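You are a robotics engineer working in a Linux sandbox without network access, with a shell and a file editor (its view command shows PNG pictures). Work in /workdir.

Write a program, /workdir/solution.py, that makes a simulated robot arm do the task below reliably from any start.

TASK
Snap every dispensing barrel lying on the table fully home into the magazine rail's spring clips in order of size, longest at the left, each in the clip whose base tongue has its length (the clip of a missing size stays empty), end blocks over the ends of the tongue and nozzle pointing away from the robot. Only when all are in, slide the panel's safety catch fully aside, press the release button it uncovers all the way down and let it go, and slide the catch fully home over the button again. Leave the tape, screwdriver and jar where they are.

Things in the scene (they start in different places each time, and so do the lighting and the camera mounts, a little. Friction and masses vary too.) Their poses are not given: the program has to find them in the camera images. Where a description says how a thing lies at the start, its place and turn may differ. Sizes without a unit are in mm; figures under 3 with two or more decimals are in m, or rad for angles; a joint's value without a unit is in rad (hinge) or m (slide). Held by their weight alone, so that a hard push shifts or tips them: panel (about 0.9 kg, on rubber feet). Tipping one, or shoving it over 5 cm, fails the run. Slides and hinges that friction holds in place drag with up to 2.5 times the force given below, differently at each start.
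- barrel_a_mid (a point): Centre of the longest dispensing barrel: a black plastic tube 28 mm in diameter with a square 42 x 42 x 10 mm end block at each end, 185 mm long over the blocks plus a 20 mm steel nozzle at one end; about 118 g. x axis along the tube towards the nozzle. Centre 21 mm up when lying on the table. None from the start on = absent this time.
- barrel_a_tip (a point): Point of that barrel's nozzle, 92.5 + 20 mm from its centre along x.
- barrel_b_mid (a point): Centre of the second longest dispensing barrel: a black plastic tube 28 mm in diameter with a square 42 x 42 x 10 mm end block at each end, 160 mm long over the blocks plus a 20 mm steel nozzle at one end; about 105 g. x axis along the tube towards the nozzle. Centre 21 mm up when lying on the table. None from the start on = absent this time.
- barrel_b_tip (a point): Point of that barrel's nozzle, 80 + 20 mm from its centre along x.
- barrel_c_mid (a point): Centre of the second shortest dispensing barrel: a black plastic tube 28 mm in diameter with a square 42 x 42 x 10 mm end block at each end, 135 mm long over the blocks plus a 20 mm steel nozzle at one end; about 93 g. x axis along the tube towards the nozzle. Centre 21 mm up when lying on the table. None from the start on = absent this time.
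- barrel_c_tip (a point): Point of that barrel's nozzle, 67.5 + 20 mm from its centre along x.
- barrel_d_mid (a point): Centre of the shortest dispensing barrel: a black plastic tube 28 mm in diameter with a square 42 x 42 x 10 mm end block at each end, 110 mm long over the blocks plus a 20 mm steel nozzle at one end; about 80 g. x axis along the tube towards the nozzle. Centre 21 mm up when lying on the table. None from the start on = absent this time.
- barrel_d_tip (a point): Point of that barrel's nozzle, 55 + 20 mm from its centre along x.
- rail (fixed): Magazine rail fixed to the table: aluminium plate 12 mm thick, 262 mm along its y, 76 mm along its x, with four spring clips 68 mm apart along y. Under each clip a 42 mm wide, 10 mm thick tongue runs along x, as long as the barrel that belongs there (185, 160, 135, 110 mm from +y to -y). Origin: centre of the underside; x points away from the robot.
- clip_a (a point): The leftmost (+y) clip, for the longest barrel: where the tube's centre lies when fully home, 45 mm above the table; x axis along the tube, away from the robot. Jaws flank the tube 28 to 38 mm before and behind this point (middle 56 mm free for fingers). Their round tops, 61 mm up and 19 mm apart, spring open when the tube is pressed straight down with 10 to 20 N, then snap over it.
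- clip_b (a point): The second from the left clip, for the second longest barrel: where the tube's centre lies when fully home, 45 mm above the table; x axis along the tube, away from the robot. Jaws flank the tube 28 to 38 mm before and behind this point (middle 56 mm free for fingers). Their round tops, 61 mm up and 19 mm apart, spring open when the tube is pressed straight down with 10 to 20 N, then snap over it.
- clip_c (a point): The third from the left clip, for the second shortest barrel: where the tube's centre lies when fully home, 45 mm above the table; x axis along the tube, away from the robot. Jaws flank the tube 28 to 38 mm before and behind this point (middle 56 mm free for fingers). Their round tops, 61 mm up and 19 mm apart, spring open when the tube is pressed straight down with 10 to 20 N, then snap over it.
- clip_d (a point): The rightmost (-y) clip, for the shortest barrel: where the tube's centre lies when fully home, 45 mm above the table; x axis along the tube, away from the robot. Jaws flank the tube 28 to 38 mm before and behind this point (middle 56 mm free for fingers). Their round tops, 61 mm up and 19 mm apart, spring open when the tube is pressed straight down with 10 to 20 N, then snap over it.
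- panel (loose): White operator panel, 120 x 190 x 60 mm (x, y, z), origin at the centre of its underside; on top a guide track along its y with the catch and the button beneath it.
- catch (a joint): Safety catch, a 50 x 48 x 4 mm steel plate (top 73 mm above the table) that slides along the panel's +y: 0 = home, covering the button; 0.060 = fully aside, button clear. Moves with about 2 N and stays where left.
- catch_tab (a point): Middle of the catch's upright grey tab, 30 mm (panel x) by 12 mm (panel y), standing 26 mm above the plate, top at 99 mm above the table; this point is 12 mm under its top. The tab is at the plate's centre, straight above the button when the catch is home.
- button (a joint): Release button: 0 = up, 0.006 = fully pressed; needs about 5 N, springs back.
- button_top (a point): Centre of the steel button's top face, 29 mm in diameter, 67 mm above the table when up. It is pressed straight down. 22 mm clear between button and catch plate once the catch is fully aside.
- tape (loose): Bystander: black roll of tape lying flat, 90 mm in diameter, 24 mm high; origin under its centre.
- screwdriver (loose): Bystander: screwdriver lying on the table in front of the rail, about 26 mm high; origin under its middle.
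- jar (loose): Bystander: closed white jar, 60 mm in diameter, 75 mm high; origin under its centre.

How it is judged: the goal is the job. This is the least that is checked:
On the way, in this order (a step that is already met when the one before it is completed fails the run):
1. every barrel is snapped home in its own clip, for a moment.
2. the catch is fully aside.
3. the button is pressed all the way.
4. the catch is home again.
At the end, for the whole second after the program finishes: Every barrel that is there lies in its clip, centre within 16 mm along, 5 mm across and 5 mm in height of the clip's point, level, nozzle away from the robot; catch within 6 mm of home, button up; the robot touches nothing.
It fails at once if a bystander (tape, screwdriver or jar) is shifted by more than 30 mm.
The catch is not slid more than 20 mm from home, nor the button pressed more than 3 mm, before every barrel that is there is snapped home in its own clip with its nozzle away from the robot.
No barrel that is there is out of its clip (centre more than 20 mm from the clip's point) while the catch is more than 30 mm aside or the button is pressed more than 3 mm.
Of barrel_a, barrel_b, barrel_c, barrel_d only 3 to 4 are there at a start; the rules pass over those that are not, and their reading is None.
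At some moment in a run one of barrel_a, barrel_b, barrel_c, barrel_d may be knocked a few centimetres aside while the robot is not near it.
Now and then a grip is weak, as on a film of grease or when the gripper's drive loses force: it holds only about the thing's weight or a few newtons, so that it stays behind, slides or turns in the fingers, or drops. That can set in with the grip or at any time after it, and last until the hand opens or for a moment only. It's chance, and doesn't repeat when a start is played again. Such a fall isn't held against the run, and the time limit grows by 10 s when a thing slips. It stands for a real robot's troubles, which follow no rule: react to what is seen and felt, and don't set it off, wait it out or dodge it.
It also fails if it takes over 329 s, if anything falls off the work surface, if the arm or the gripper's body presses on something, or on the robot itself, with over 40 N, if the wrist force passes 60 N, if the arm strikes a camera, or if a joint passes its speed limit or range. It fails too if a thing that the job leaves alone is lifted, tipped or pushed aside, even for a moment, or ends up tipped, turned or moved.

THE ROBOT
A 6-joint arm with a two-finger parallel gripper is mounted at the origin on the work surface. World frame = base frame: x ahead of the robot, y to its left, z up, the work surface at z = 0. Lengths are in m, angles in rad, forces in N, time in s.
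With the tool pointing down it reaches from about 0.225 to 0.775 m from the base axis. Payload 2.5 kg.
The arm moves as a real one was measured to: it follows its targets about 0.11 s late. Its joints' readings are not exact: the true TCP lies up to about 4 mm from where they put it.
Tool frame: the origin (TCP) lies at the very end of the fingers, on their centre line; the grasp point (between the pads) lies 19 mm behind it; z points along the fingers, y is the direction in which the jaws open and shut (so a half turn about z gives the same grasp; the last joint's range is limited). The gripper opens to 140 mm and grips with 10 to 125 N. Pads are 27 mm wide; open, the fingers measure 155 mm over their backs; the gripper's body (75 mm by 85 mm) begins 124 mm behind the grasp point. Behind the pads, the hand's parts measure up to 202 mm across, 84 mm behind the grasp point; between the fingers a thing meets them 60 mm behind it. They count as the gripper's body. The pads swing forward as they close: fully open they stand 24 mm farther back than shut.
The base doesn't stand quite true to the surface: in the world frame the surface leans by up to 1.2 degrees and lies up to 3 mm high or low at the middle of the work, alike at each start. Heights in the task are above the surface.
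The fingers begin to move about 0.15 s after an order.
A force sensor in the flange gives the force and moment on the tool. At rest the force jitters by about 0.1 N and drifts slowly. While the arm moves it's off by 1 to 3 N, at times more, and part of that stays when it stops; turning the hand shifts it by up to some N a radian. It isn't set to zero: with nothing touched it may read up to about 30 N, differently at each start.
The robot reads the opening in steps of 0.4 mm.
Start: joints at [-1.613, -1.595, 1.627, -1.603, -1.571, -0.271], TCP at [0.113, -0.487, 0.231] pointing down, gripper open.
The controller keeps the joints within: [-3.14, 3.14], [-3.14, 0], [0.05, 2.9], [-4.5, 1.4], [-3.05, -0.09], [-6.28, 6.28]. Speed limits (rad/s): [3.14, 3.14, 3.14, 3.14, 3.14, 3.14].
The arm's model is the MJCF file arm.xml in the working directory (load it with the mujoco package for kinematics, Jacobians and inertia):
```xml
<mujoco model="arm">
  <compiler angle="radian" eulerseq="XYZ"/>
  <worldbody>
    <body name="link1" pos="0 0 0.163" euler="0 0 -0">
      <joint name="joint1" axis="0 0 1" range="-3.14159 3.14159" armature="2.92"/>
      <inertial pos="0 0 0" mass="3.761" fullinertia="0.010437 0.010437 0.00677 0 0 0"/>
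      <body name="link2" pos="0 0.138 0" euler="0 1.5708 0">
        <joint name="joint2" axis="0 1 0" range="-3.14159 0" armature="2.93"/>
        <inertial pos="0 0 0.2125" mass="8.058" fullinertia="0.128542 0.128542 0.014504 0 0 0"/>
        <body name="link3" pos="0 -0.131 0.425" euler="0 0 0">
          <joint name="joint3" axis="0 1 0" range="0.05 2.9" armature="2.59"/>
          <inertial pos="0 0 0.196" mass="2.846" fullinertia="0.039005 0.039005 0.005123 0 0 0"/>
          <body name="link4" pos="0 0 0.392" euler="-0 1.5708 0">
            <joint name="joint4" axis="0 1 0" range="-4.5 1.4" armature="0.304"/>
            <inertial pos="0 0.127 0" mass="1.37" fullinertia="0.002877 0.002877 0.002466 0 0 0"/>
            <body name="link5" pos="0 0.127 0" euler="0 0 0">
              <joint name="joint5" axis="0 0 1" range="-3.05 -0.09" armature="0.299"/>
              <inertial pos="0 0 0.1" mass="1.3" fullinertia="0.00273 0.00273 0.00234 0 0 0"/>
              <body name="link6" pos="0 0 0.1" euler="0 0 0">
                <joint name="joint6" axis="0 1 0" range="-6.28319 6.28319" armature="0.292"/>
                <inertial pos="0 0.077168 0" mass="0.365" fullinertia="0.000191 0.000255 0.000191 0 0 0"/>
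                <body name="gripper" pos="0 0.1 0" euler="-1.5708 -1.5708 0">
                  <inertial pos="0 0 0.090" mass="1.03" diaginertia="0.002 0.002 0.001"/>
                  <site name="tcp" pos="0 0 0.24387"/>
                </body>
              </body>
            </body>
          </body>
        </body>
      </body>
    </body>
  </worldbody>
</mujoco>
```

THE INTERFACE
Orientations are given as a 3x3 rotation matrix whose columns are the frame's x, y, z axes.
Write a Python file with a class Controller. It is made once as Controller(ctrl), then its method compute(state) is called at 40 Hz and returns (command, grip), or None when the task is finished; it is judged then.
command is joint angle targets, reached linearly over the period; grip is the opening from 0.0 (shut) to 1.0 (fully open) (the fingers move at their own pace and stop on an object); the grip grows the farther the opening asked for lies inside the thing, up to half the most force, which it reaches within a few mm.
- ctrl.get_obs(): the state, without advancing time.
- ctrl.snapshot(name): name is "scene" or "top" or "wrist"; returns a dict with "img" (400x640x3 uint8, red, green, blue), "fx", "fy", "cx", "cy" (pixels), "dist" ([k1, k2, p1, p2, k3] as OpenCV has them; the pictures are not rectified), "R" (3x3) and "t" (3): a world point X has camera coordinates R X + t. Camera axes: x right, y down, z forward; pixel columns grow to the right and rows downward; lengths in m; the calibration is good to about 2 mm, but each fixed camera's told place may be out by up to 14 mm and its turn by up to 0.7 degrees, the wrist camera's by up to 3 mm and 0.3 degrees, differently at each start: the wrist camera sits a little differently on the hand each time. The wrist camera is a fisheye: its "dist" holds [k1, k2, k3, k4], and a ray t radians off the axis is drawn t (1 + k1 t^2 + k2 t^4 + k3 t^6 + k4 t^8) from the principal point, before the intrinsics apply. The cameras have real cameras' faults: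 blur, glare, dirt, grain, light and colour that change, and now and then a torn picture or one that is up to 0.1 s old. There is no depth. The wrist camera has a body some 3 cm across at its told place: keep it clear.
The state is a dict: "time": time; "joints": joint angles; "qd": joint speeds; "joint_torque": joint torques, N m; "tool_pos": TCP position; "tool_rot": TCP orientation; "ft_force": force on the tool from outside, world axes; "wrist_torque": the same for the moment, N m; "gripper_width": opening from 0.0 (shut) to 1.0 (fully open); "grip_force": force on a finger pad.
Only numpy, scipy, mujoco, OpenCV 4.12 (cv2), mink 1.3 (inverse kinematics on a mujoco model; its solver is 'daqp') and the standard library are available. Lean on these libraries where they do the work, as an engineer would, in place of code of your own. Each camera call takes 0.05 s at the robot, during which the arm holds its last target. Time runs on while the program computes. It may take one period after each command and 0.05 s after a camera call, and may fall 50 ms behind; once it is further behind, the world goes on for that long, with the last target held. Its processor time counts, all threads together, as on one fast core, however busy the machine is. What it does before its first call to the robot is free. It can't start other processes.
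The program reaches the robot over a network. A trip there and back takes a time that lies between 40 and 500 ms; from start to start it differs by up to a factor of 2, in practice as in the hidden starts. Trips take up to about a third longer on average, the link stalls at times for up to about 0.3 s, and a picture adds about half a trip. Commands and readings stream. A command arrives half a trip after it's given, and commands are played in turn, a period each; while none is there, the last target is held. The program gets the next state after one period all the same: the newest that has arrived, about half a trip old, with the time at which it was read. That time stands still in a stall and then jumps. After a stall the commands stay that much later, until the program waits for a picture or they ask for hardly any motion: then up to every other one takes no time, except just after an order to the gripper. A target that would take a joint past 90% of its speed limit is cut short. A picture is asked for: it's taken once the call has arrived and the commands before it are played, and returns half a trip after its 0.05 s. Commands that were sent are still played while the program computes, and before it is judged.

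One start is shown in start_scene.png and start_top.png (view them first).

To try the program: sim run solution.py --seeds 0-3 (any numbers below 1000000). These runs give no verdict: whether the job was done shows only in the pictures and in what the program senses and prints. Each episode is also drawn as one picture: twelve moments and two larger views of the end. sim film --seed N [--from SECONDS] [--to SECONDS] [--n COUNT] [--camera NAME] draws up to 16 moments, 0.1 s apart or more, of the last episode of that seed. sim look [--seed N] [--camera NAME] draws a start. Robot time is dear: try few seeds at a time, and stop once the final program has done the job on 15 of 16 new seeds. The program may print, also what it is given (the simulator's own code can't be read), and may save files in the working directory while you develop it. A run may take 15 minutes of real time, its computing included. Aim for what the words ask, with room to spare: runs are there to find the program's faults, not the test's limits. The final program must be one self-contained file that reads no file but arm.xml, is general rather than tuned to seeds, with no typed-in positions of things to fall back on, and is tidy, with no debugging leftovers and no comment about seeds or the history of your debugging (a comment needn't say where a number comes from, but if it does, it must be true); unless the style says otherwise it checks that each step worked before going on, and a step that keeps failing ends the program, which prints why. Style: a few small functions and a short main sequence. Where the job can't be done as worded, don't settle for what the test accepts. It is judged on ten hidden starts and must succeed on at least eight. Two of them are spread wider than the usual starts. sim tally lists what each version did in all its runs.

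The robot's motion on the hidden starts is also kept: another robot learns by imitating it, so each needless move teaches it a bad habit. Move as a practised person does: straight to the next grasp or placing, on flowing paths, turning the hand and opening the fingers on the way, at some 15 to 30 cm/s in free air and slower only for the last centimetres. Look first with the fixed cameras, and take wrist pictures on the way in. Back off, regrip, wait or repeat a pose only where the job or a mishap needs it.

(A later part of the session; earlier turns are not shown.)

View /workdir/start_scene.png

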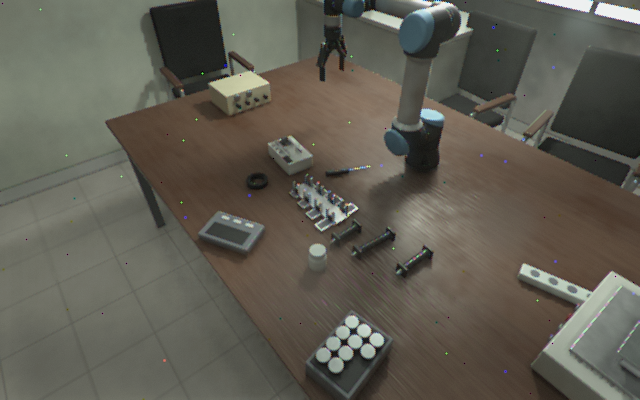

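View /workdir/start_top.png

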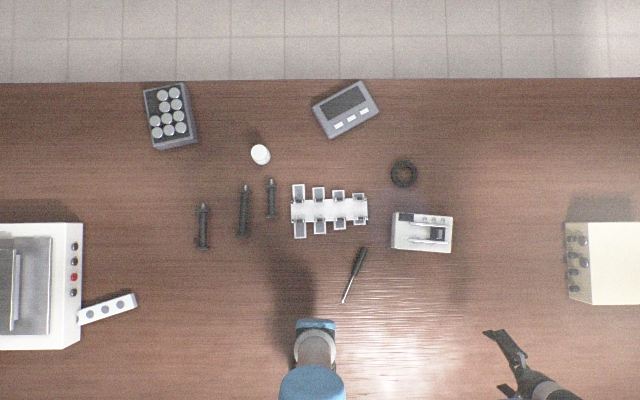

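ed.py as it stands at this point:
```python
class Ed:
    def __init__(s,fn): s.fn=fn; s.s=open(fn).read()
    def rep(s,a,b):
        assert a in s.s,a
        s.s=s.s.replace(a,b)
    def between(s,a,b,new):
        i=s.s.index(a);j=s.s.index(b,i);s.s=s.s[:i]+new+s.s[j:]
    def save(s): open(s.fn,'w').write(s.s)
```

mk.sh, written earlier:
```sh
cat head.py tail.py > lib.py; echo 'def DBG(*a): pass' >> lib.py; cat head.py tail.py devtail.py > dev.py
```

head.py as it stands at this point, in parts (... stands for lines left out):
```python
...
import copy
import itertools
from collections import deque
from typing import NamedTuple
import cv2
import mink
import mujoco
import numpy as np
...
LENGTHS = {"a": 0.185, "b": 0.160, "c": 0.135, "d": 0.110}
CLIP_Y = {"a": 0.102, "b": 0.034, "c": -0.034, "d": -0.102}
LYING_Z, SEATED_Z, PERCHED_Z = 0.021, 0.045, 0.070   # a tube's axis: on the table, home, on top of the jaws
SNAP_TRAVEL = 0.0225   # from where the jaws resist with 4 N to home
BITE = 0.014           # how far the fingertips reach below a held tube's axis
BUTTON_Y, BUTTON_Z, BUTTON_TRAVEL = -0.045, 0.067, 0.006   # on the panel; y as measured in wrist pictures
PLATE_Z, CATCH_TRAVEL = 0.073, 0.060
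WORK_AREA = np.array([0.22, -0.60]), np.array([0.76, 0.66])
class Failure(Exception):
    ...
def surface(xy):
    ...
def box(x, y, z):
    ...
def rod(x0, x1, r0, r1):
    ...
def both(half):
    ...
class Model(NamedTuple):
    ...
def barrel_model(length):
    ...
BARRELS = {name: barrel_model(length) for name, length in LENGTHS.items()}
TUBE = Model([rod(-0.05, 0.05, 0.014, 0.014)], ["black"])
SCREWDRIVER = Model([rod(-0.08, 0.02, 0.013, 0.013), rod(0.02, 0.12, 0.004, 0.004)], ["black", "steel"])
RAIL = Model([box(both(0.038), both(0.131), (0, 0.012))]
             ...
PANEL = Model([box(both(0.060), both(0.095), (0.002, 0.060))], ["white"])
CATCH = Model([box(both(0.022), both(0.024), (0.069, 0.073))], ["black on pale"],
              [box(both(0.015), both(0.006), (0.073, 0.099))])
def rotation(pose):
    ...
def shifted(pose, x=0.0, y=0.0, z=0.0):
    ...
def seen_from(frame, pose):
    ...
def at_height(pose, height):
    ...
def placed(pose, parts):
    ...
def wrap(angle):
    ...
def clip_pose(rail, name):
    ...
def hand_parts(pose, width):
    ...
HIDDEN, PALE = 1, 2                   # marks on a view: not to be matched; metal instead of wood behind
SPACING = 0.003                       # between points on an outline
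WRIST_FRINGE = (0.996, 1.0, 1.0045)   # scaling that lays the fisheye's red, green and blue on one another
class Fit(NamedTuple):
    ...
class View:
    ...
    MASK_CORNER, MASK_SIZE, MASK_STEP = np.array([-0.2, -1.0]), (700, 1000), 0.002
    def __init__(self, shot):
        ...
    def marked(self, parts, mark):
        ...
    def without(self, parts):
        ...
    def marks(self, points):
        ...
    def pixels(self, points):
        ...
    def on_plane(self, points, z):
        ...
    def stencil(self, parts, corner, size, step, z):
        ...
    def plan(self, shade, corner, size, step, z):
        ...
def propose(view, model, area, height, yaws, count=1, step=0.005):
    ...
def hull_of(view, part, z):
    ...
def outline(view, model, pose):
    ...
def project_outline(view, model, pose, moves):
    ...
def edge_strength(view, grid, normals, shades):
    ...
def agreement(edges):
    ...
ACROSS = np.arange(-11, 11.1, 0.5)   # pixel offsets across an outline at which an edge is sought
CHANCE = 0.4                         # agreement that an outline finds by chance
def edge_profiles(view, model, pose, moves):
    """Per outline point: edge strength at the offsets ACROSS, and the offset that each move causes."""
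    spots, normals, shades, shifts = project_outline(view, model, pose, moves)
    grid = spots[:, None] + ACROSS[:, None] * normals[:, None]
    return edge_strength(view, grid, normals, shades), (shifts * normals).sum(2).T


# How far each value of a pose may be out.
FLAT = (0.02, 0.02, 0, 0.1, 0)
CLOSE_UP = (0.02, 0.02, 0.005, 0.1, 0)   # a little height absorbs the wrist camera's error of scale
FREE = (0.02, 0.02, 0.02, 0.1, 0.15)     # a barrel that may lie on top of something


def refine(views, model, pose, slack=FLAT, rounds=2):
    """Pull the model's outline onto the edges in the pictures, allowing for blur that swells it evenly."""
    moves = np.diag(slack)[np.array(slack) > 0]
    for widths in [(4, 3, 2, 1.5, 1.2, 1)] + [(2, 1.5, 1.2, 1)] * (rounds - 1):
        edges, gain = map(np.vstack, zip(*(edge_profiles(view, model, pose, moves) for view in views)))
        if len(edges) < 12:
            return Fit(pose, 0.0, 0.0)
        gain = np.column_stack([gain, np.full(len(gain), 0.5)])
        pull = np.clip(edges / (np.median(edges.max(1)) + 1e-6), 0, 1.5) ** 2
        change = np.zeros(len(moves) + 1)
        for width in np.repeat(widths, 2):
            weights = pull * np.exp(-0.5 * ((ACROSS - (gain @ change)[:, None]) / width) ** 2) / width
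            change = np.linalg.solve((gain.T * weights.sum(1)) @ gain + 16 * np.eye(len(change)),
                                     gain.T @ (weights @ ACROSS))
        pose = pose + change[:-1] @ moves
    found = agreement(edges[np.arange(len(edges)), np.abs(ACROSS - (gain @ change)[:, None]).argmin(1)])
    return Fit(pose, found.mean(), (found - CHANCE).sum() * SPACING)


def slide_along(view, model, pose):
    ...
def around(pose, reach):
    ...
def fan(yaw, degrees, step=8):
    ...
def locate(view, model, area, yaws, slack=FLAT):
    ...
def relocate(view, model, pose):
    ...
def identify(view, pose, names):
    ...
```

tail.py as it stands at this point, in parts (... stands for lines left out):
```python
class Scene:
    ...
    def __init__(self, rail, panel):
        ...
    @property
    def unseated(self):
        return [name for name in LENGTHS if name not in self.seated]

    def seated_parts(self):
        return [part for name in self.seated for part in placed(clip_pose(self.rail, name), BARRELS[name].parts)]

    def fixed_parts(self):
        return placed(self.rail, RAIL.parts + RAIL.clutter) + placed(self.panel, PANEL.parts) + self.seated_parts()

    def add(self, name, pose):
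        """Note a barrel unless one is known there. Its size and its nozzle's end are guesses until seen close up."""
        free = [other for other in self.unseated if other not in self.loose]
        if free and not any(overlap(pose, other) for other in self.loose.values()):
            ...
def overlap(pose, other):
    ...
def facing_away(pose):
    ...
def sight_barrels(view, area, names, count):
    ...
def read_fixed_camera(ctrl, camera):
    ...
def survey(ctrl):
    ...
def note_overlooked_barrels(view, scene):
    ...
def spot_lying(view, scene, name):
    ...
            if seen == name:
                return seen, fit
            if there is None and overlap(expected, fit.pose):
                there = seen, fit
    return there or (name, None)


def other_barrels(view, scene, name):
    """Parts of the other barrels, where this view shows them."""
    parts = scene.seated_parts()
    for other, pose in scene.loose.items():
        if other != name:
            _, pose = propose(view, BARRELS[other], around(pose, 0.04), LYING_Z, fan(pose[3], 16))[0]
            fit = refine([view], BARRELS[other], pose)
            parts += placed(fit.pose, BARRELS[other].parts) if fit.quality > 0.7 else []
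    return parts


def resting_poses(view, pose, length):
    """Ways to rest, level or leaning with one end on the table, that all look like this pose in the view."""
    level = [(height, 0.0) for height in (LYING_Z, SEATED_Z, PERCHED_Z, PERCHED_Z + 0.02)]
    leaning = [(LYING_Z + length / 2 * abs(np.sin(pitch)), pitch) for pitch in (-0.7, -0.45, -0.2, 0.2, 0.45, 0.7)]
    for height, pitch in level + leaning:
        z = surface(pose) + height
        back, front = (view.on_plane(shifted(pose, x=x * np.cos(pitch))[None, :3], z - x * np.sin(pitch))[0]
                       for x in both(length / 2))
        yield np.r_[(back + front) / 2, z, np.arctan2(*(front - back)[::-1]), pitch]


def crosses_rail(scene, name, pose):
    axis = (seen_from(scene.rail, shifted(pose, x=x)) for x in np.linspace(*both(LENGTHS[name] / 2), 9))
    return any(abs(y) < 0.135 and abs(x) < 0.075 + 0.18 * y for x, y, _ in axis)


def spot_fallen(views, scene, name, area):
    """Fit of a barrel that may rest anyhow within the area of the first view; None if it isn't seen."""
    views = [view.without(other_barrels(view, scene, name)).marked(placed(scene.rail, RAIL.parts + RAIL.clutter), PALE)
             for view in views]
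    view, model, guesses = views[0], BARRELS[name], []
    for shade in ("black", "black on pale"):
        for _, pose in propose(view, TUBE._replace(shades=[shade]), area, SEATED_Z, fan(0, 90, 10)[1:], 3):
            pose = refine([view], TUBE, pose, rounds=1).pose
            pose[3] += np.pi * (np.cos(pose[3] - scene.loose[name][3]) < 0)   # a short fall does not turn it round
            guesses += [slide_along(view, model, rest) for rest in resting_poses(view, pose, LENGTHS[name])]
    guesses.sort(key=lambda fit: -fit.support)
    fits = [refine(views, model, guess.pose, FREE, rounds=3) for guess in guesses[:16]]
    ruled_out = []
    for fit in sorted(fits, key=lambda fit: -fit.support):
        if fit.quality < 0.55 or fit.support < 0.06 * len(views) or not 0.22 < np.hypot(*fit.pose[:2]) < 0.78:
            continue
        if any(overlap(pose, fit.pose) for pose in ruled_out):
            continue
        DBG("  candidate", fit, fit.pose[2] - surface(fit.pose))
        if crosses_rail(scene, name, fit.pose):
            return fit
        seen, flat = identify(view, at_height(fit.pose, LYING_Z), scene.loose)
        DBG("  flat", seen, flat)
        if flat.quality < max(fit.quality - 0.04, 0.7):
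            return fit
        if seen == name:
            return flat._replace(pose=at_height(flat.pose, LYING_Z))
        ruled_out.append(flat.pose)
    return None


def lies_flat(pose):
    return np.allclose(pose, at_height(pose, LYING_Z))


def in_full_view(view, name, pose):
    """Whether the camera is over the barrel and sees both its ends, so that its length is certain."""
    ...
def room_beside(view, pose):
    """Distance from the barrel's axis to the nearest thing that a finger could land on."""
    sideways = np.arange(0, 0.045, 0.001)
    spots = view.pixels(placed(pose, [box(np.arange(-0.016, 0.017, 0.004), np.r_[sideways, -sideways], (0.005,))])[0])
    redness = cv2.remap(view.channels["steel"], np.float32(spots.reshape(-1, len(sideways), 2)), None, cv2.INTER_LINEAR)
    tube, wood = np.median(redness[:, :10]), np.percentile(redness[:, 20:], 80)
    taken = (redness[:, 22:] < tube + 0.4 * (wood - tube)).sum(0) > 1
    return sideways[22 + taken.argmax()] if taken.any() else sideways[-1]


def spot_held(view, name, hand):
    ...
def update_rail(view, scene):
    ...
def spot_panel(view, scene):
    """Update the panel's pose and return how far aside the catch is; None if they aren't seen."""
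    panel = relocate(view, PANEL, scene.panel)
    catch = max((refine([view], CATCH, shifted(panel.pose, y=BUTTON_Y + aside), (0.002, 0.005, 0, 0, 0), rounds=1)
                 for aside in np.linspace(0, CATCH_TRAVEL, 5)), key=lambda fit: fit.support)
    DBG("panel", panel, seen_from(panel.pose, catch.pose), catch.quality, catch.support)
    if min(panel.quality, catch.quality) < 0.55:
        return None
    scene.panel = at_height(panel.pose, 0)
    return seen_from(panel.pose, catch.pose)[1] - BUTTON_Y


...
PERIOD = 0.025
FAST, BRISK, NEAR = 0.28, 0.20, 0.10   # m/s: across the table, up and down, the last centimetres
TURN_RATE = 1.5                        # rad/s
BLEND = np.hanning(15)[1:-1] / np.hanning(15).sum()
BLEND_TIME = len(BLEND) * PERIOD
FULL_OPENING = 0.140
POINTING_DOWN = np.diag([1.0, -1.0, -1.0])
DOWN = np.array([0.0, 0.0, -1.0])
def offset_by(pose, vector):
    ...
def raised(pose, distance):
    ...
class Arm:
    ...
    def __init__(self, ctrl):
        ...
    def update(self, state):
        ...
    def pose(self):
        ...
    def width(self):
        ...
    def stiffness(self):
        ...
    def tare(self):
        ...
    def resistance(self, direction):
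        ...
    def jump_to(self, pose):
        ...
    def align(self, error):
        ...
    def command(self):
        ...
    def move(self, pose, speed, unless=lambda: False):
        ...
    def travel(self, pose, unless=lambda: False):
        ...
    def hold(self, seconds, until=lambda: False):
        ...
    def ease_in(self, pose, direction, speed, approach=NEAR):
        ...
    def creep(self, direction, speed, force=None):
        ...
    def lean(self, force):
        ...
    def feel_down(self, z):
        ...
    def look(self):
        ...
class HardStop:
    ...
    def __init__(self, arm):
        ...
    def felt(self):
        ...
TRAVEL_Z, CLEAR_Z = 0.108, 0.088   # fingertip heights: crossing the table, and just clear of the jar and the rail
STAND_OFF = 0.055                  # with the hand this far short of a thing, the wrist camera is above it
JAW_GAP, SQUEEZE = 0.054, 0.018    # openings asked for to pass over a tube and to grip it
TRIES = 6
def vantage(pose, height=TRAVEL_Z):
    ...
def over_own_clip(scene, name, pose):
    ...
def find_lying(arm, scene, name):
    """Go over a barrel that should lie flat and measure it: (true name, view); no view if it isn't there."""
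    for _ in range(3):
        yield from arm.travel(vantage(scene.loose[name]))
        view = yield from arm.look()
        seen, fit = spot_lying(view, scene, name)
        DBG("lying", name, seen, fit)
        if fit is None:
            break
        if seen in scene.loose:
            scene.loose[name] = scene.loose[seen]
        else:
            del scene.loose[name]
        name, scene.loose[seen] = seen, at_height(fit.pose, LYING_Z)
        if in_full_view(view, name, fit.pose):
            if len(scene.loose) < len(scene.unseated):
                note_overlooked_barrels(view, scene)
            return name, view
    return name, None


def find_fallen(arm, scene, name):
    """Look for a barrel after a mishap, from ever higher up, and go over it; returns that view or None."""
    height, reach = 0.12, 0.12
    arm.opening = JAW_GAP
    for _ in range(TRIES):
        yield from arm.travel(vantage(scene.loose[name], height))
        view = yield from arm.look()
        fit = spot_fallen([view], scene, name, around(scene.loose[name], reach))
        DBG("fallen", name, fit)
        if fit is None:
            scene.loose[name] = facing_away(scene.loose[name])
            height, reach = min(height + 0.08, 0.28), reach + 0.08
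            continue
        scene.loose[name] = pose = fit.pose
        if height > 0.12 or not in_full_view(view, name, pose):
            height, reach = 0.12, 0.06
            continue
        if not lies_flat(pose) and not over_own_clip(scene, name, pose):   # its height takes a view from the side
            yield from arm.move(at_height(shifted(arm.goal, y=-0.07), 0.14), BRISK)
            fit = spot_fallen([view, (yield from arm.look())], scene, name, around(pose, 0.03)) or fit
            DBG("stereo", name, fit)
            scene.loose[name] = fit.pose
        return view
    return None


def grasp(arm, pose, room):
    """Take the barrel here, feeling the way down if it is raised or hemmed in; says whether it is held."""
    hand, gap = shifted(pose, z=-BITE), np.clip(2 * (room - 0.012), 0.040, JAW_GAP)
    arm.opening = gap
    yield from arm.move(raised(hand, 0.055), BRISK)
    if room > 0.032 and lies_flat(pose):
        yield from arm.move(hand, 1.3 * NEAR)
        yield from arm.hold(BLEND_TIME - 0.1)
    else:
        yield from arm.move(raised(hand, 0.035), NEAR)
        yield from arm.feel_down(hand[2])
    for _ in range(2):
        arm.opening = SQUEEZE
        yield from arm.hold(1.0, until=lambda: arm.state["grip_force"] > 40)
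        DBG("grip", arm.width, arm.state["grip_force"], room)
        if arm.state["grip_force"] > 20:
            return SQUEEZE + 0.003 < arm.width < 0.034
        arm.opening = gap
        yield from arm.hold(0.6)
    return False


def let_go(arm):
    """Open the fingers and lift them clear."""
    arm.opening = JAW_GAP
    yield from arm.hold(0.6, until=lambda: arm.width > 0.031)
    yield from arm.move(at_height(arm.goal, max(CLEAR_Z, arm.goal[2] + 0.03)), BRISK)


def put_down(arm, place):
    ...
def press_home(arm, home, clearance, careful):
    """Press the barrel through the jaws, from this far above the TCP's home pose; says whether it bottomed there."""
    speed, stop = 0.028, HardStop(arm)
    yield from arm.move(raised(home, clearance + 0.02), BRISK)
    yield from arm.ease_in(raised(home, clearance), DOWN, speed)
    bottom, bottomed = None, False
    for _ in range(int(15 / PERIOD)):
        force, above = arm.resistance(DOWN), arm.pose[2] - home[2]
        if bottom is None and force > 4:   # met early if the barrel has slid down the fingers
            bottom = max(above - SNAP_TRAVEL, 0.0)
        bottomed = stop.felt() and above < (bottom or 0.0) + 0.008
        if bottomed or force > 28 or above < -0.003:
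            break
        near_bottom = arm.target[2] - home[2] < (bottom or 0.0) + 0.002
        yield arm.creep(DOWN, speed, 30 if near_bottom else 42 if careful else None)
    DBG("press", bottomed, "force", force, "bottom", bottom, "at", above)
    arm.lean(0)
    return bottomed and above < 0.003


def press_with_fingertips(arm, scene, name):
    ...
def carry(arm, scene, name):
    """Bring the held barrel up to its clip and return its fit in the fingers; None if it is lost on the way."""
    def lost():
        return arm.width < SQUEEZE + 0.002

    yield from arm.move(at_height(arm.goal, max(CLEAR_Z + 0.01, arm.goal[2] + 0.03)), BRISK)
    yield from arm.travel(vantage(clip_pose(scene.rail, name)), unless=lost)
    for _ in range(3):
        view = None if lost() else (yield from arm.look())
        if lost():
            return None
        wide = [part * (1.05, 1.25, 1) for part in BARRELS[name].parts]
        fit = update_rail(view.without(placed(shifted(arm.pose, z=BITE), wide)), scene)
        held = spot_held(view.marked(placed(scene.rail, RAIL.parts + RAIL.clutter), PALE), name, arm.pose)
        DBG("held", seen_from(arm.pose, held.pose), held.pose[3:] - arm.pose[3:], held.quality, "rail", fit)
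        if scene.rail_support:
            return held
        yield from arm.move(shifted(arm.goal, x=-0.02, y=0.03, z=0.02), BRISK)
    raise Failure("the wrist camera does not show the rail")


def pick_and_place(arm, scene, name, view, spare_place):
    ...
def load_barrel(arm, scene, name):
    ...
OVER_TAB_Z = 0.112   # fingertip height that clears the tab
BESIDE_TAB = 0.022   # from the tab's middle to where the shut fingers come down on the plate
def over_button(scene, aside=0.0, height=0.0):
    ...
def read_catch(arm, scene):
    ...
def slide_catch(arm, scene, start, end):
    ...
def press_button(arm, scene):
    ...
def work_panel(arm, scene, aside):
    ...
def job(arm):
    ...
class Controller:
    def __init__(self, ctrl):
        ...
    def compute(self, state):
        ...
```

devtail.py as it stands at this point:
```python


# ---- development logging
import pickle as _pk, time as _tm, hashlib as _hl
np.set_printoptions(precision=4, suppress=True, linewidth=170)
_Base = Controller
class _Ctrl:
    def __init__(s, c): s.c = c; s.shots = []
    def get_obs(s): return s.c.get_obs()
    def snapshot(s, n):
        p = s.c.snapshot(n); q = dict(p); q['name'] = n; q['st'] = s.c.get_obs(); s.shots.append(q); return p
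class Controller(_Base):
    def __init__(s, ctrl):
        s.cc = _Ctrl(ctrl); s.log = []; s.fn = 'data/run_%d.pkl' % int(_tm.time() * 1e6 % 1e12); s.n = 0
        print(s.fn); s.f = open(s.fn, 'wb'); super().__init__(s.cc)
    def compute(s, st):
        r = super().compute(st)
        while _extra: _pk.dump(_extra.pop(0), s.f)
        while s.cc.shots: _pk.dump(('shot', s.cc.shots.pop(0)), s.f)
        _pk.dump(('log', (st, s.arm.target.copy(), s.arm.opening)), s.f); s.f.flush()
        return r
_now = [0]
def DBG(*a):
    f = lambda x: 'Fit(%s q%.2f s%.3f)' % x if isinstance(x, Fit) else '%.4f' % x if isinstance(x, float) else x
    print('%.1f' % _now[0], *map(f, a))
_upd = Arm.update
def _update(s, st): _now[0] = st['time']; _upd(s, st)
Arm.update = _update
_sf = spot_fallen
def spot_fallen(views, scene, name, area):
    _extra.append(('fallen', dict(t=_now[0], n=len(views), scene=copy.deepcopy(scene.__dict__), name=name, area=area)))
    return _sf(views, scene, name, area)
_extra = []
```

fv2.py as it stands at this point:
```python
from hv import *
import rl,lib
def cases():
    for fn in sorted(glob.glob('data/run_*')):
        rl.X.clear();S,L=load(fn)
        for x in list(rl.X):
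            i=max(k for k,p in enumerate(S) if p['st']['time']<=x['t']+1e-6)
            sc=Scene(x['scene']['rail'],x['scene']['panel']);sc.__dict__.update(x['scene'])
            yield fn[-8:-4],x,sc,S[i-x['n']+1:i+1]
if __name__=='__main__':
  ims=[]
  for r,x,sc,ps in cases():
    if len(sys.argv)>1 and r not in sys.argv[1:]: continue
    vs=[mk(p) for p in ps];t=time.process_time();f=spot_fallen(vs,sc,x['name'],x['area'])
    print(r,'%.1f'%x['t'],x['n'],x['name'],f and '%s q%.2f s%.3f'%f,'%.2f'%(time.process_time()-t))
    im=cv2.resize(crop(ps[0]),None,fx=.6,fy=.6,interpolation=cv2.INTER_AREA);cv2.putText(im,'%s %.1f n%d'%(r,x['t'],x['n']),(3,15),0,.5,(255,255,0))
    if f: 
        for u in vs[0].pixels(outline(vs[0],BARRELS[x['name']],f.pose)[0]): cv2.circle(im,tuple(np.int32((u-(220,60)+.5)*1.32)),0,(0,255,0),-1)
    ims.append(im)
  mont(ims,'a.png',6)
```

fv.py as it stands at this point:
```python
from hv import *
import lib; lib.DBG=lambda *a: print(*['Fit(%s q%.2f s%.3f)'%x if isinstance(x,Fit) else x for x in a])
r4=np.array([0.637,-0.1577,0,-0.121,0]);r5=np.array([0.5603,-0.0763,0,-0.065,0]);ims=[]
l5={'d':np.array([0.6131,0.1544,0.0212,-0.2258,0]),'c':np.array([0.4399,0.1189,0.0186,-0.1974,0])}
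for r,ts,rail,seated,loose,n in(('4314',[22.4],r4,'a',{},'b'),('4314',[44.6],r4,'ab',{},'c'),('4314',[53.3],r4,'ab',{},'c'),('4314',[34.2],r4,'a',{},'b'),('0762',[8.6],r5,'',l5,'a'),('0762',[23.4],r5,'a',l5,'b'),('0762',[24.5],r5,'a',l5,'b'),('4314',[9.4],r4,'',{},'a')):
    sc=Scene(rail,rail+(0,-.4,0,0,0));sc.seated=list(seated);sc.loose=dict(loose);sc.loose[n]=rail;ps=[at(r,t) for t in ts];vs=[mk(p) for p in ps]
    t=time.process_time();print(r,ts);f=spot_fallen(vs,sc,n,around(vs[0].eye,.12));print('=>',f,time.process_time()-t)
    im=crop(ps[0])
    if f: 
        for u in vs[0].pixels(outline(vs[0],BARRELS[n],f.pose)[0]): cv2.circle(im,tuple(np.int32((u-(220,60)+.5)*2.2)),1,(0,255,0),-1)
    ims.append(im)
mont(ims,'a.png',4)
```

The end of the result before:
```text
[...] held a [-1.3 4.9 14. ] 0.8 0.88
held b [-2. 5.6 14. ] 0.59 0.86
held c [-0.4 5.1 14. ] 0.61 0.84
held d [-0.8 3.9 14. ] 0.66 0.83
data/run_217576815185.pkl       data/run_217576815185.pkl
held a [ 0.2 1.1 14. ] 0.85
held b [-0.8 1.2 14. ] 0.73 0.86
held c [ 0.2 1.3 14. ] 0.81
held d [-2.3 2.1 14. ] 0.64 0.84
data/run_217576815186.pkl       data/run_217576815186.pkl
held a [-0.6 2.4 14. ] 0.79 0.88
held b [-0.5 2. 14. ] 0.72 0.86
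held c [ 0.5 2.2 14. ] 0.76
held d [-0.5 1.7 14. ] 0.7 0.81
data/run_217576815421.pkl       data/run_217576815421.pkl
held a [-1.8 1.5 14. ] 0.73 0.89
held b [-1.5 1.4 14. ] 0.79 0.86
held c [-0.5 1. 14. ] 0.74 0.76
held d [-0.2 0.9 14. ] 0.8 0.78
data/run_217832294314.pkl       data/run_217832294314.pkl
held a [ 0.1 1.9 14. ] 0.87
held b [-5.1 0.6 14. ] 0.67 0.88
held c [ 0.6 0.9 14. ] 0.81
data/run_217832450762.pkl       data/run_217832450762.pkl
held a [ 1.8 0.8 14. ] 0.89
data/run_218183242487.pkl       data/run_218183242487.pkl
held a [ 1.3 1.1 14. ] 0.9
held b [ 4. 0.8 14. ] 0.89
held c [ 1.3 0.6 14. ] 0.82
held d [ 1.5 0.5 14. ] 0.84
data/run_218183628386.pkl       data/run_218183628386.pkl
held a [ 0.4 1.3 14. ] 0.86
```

```bash
cd /workdir; python - <<'E'
from ed import Ed
e=Ed('head.py')
e.rep("def refine(views, model, pose, slack=FLAT, rounds=2):","def refine(views, model, pose, slack=FLAT, rounds=(WIDE, NARROW)):")
e.rep("for widths in [(4, 3, 2, 1.5, 1.2, 1)] + [(2, 1.5, 1.2, 1)] * (rounds - 1):","for widths in rounds:")
e.rep("rounds=1","rounds=[WIDE]")
e.rep("# How far each value","WIDE, NARROW = (4, 3, 2, 1.5, 1.2, 1), (2, 1.5, 1.2, 1)   # pixels from within which edges pull, pass by pass\n# How far each value")
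e.rep("FREE = (0.02, 0.02, 0.02, 0.1, 0.15) ","FREE = (0.01, 0.01, 0.005, 0.05, 0.06)")
e.save()
e=Ed('tail.py')
e.rep("rounds=1","rounds=[WIDE]");e.rep("rounds=3","rounds=[NARROW] * 2")
e.rep("(-0.7, -0.45, -0.2, 0.2, 0.45, 0.7)","np.r_[-0.75:-0.1:0.15, 0.15:0.8:0.15]")
e.rep("fan(0, 90, 10)[1:], 3):","fan(0, 90, 10)[1:], 4):")
e.rep("for rest in resting_poses(view, pose, LENGTHS[name])]\n","for rest in resting_poses(view, pose, LENGTHS[name])]\n    guesses = [guess for guess in guesses if can_rest(scene, name, guess.pose)]\n")
e.rep("if fit.quality < 0.55 or fit.support < 0.06 * len(views) or not 0.22 < np.hypot(*fit.pose[:2]) < 0.78:","if fit.quality < 0.6 or fit.support < 0.07 * len(views) or not can_rest(scene, name, fit.pose):")
e.rep("def spot_fallen",'''def can_rest(scene, name, pose):
    """Whether a barrel could be here: within reach, and sunk neither into the table nor into the rail."""
    height = pose[2] - surface(pose)
    x, y, _ = np.abs(seen_from(scene.rail, pose))
    return (0.22 < np.hypot(*pose[:2]) < 0.78 and height - LENGTHS[name] / 2 * abs(np.sin(pose[4])) > 0.005
            and (height > 0.028 or x > 0.05 or y > 0.135))


def spot_fallen''')
e.rep("(redness[:, 22:] < tube + 0.4 *","(redness[:, 22:] < tube + 0.3 *")
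e.rep('''    yield from arm.move(raised(hand, 0.055), BRISK)
    if room > 0.032 and lies_flat(pose):
''','''    yield from arm.move(raised(hand, 0.055), BRISK)
    if room > 0.032 and lies_flat(pose):
''')
e.rep("yield from arm.move(raised(hand, 0.035), NEAR)\n","yield from arm.move(raised(hand, 0.037 if lies_flat(pose) else 0.05), NEAR)\n")
e.rep('''    yield from arm.move(raised(hand, 0.055), BRISK)
''','''    yield from arm.move(raised(hand, 0.055 if lies_flat(pose) else 0.07), BRISK)
''')
e.rep('''        if bottomed or force > 28 or above < -0.003:''','''        if bottomed or force > 28 or above < -0.003 or arm.opening == SQUEEZE and dropped(arm):''')
e.rep('''    def lost():
        return arm.width < SQUEEZE + 0.002

''','')
e.rep("unless=lost","unless=lambda: dropped(arm)");e.rep("lost()","dropped(arm)")
e.rep("def let_go",'''def dropped(arm):
    return arm.width < SQUEEZE + 0.002


def let_go''')
e.save()
E
sh mk.sh; OMP_NUM_THREADS=1 python fv.py | grep '=>' | cut -c1-110;  OMP_NUM_THREADS=1 python fv2.py
```

View /workdir/a.png

```text
=> Fit(pose=array([ 0.5593, -0.0849,  0.0208,  0.6192, -0.0284]), quality=np.float64(0.7786514872366749), supp
=> Fit(pose=array([ 0.5475, -0.1789,  0.0252, -0.1908, -0.2212]), quality=np.float64(0.8259206701763121), supp
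=> Fit(pose=array([ 0.6344, -0.1917,  0.056 , -0.1269, -0.3137]), quality=np.float64(0.8154245269822963), supp
=> Fit(pose=array([ 0.6424, -0.1247,  0.0503, -0.121 , -0.0117]), quality=np.float64(0.765388090699043), suppo
=> Fit(pose=array([ 0.5372,  0.1115,  0.0199, -0.2736,  0.    ]), quality=np.float64(0.7107666974412933), supp
=> Fit(pose=array([ 0.4825, -0.0191,  0.0455,  0.2453, -0.374 ]), quality=np.float64(0.6804433428535694), supp
=> Fit(pose=array([ 0.4822, -0.019 ,  0.0185,  0.2459, -0.0083]), quality=np.float64(0.660370833918337), suppo
=> Fit(pose=array([ 0.5877,  0.015 ,  0.0201, -0.0661,  0.    ]), quality=np.float64(0.8562980756775155), supp
2487 8.5 1 a [ 0.5344  0.1101  0.0199 -0.2412  0.    ] q0.72 s0.170 0.49
2487 9.7 2 a [ 0.5342  0.1101  0.0199 -0.2413  0.    ] q0.72 s0.168 0.71
2487 27.3 1 b [ 0.4944 -0.0163  0.0326  0.4645 -0.1688] q0.70 s0.107 0.45
2487 28.5 2 b None 0.56
2487 46.4 1 c [ 0.4709 -0.1028  0.0318 -0.1083 -0.3539] q0.85 s0.170 0.34
2487 47.5 2 c [ 0.4711 -0.1024  0.0463 -0.0836 -0.4799] q0.80 s0.262 0.46
2487 71.3 1 d [ 0.4768 -0.1719  0.052  -0.1087 -0.4635] q0.76 s0.107 0.27
2487 72.3 1 d [ 0.481  -0.1733  0.0229 -0.1063 -0.3006] q0.84 s0.142 0.31
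2487 73.4 2 d [ 0.478  -0.1723  0.045  -0.0945 -0.6146] q0.79 s0.256 0.41
8386 12.0 1 a [0.5152 0.0744 0.0253 0.1652 0.0081] q0.71 s0.134 0.46
8386 12.9 1 a [ 0.5117  0.0737  0.0361  0.1822 -0.3182] q0.69 s0.148 0.47
8386 14.1 2 a [ 0.5142  0.0745  0.0242  0.1608 -0.0991] q0.71 s0.302 0.65
8386 34.1 1 c [ 0.5184 -0.0883  0.0245  0.0769  0.1538] q0.62 s0.086 0.32
8386 35.8 1 c None 0.38
8386 36.9 2 c None 0.52
```

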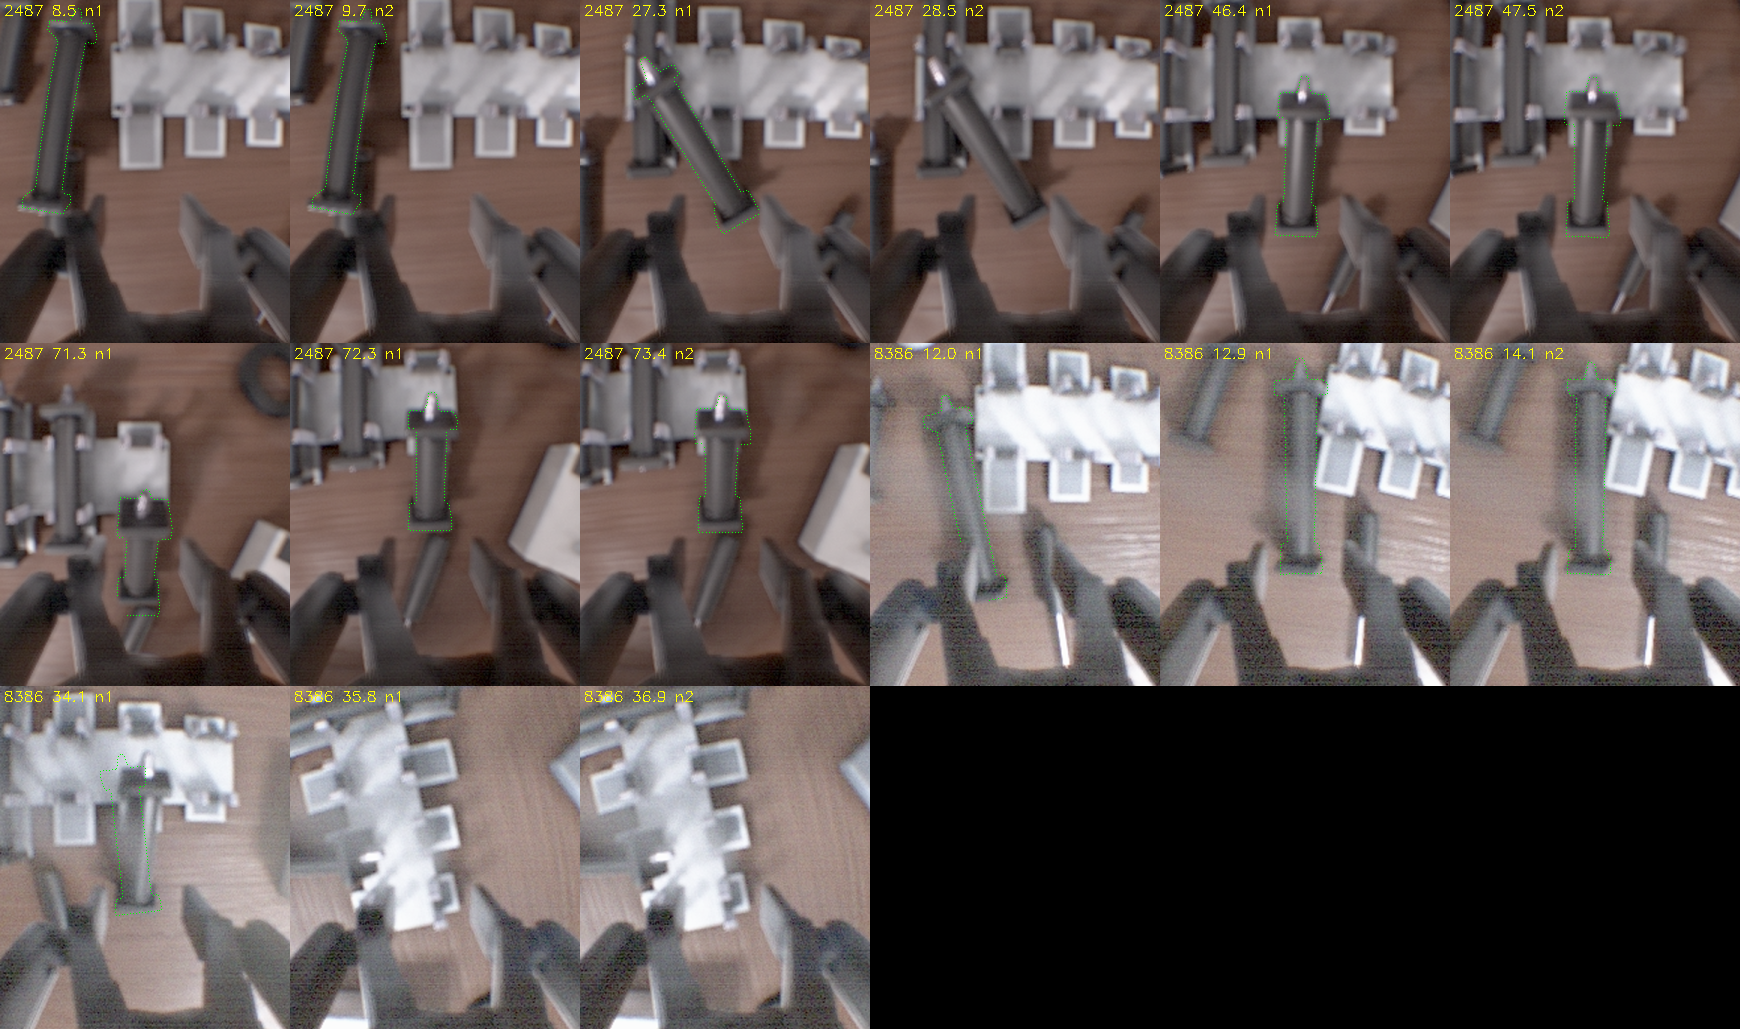

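```bash
cd /workdir; python - <<'E'
from ed import Ed
e=Ed('tail.py')
e.between("def spot_fallen","def lies_flat",'''def fit_resting(views, scene, name, axis, count):
    """Fits of the likeliest ways for the barrel to rest along this axis of the first view."""
    model = BARRELS[name]
    guesses = [slide_along(views[0], model, pose) for pose in resting_poses(views[0], axis, LENGTHS[name])]
    guesses.sort(key=lambda fit: -fit.support)
    fits = [refine(views, model, guess.pose, FREE) for guess in guesses[:count]]
    return [fit for fit in fits if fit.quality > 0.57 and fit.support > 0.07 and can_rest(scene, name, fit.pose)]


def spot_fallen(view, scene, name, area):
    """Pose of a barrel that may rest anyhow within the area; None if it isn't seen."""
    fits, ruled_out = [], []
    for shade in ("black", "black on pale"):
        for _, axis in propose(view, TUBE._replace(shades=[shade]), area, SEATED_Z, fan(0, 90, 6)[1:], 3, 0.004):
            axis[3] += np.pi * (np.cos(axis[3] - scene.loose[name][3]) < 0)   # a short fall does not turn it round
            for turn in (-0.1, 0, 0.1):
                fits += fit_resting([view], scene, name, axis + (0, 0, 0, turn, 0), 3)
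    for fit in sorted(fits, key=lambda fit: -fit.support):
        if any(overlap(pose, fit.pose) for pose in ruled_out):
            continue
        DBG("  candidate", fit, fit.pose[2] - surface(fit.pose))
        if crosses_rail(scene, name, fit.pose):
            return fit.pose
        seen, flat = identify(view, at_height(fit.pose, LYING_Z), scene.loose)
        DBG("  flat", seen, flat)
        if seen == name and flat.quality > max(fit.quality - 0.03, 0.76):
            return at_height(flat.pose, LYING_Z)
        if seen == name or flat.quality < fit.quality - 0.03:
            return fit.pose
        ruled_out.append(flat.pose)
    return None


def triangulate(views, scene, name, pose):
    """The barrel's pose from two views, which tell its height and lean far better than one."""
    fits = fit_resting(views, scene, name, pose, None)
    DBG("  stereo", *sorted(fits, key=lambda fit: -fit.support)[:1])
    return max(fits, key=lambda fit: fit.support).pose if fits else pose


''')
e.between("def other_barrels","def resting_poses",'''def singling_out(view, scene, name):
    """The view with the other barrels left out and the rail marked."""
    parts = scene.seated_parts()
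    for other, pose in scene.loose.items():
        if other != name:
            _, pose = propose(view, BARRELS[other], around(pose, 0.04), LYING_Z, fan(pose[3], 16))[0]
            fit = refine([view], BARRELS[other], pose)
            parts += placed(fit.pose, BARRELS[other].parts) if fit.quality > 0.7 else []
    return view.without(parts).marked(scene.rail_parts(), PALE)


''')
e.rep('''    def fixed_parts(self):
        return placed(self.rail, RAIL.parts + RAIL.clutter) +''','''    def rail_parts(self):
        return placed(self.rail, RAIL.parts + RAIL.clutter)

    def fixed_parts(self):
        return self.rail_parts() +''')
e.rep("view.marked(placed(scene.rail, RAIL.parts + RAIL.clutter), PALE)","view.marked(scene.rail_parts(), PALE)")
e.rep("np.r_[-0.75:-0.1:0.15, 0.15:0.8:0.15]","(-0.7, -0.5, -0.3, 0.3, 0.5, 0.7)")
e.rep('''        back, front = (view.on_plane(shifted(pose, x=x * np.cos(pitch))''','''        back, front = (view.on_plane(shifted(pose, x=x * np.cos(pitch) / np.cos(pose[4]))''')
e.between("        view = yield from arm.look()\n        fit = spot_fallen","    return None\n\n\ndef grasp",'''        view = yield from arm.look()
        above = singling_out(view, scene, name)
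        pose = spot_fallen(above, scene, name, around(scene.loose[name], reach))
        DBG("fallen", name, pose)
        if pose is None:
            scene.loose[name] = facing_away(scene.loose[name])
            height, reach = min(height + 0.08, 0.28), reach + 0.08
            continue
        scene.loose[name] = pose
        if height > 0.12 or not in_full_view(view, name, pose):
            height, reach = 0.12, 0.06
            continue
        if not lies_flat(pose) and not over_own_clip(scene, name, pose):
            yield from arm.move(at_height(shifted(arm.goal, y=-0.07), 0.14), BRISK)
            beside = singling_out((yield from arm.look()), scene, name)
            scene.loose[name] = triangulate([above, beside], scene, name, pose)
        return view
''')
e.save()
e=Ed('devtail.py')
e.between("def spot_fallen","_extra = []",'''def spot_fallen(view, scene, name, area):
    _extra.append(('fallen', dict(t=_now[0], n=1, scene=copy.deepcopy(scene.__dict__), name=name, area=area)))
    return _sf(view, scene, name, area)
_tr = triangulate
def triangulate(views, scene, name, pose):
    _extra.append(('fallen', dict(t=_now[0], n=2, scene=copy.deepcopy(scene.__dict__), name=name, area=around(pose, .03))))
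    return _tr(views, scene, name, pose)
''');e.save()
e=Ed('fv2.py')
e.rep("f=spot_fallen(vs,sc,x['name'],x['area'])","""vs=[singling_out(v,sc,x['name']) for v in vs];f=spot_fallen(vs[0],sc,x['name'],x['area'])
    if x['n']==2 and f is not None: f=triangulate(vs,sc,x['name'],f)
    if f is not None: f=refine(vs,BARRELS[x['name']],f,(1e-5,0,0,0,0),[NARROW])""");e.save()
e=Ed('fv.py')
e.rep("f=spot_fallen(vs,sc,n,around(vs[0].eye,.12));","f=spot_fallen(singling_out(vs[0],sc,n),sc,n,around(vs[0].eye,.12));f=None if f is None else Fit(f,0,0);");e.save()
E
sh mk.sh; OMP_NUM_THREADS=1 python fv.py | grep '=>' | cut -c1-110;  OMP_NUM_THREADS=1 python fv2.py
```

View /workdir/a.png

```text
=> Fit(pose=array([ 0.5594, -0.0848,  0.0212,  0.6211, -0.0406]), quality=0, support=0) 0.642953508
=> Fit(pose=array([ 0.5473, -0.179 ,  0.0167, -0.2036,  0.0707]), quality=0, support=0) 0.6245305270000001
=> Fit(pose=array([ 0.6345, -0.192 ,  0.048 , -0.127 , -0.2439]), quality=0, support=0) 0.5321308129999998
=> Fit(pose=array([ 0.6422, -0.1245,  0.0568, -0.1202, -0.0291]), quality=0, support=0) 0.5897328020000003
=> Fit(pose=array([ 0.5363,  0.109 ,  0.0312, -0.2545,  0.0765]), quality=0, support=0) 0.701748196
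=> Fit(pose=array([ 0.48  , -0.0184,  0.0132,  0.2419, -0.0208]), quality=0, support=0) 0.624903132
=> Fit(pose=array([ 0.4821, -0.019 ,  0.0177,  0.2453, -0.0113]), quality=0, support=0) 0.6019009110000004
=> Fit(pose=array([ 0.5877,  0.015 ,  0.0201, -0.066 ,  0.    ]), quality=0, support=0) 0.6403382330000005
2487 8.5 1 a [ 0.534   0.1079  0.0296 -0.2216  0.0776] q0.73 s0.175 0.73
2487 9.7 2 a [ 0.5363  0.1032  0.0469 -0.1571  0.2961] q0.73 s0.350 1.05
2487 27.3 1 b [ 0.4953 -0.0176  0.0659  0.4677 -0.4946] q0.69 s0.104 0.62
2487 28.5 2 b [ 0.4938 -0.0162  0.0241  0.4552  0.0538] q0.65 s0.176 0.97
2487 46.4 1 c [ 0.4709 -0.1028  0.0326 -0.1073 -0.3599] q0.85 s0.169 0.57
2487 47.5 2 c [ 0.4711 -0.1024  0.0459 -0.0842 -0.48  ] q0.81 s0.264 0.87
2487 71.3 1 d None 0.51
2487 72.3 1 d [ 0.4788 -0.1731  0.0282 -0.1081 -0.4996] q0.85 s0.147 0.55
2487 73.4 2 d [ 0.4781 -0.1722  0.0439 -0.0925 -0.6012] q0.79 s0.254 0.78
8386 12.0 1 a [0.5151 0.0744 0.0249 0.1642 0.0021] q0.71 s0.135 0.69
8386 12.9 1 a [ 0.5117  0.0737  0.036   0.182  -0.318 ] q0.70 s0.152 0.76
8386 14.1 2 a [ 0.5145  0.0746  0.0234  0.1639 -0.0701] q0.70 s0.293 1.09
8386 34.1 1 c [ 0.515  -0.0968  0.0356 -0.0961 -0.3967] q0.73 s0.122 0.57
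8386 35.8 1 c [ 0.636  -0.1285  0.0361  1.4864  0.3379] q0.64 s0.086 0.59
8386 36.9 2 c [ 0.6447 -0.0955  0.0541  1.5431  0.5919] q0.60 s0.139 0.90
```

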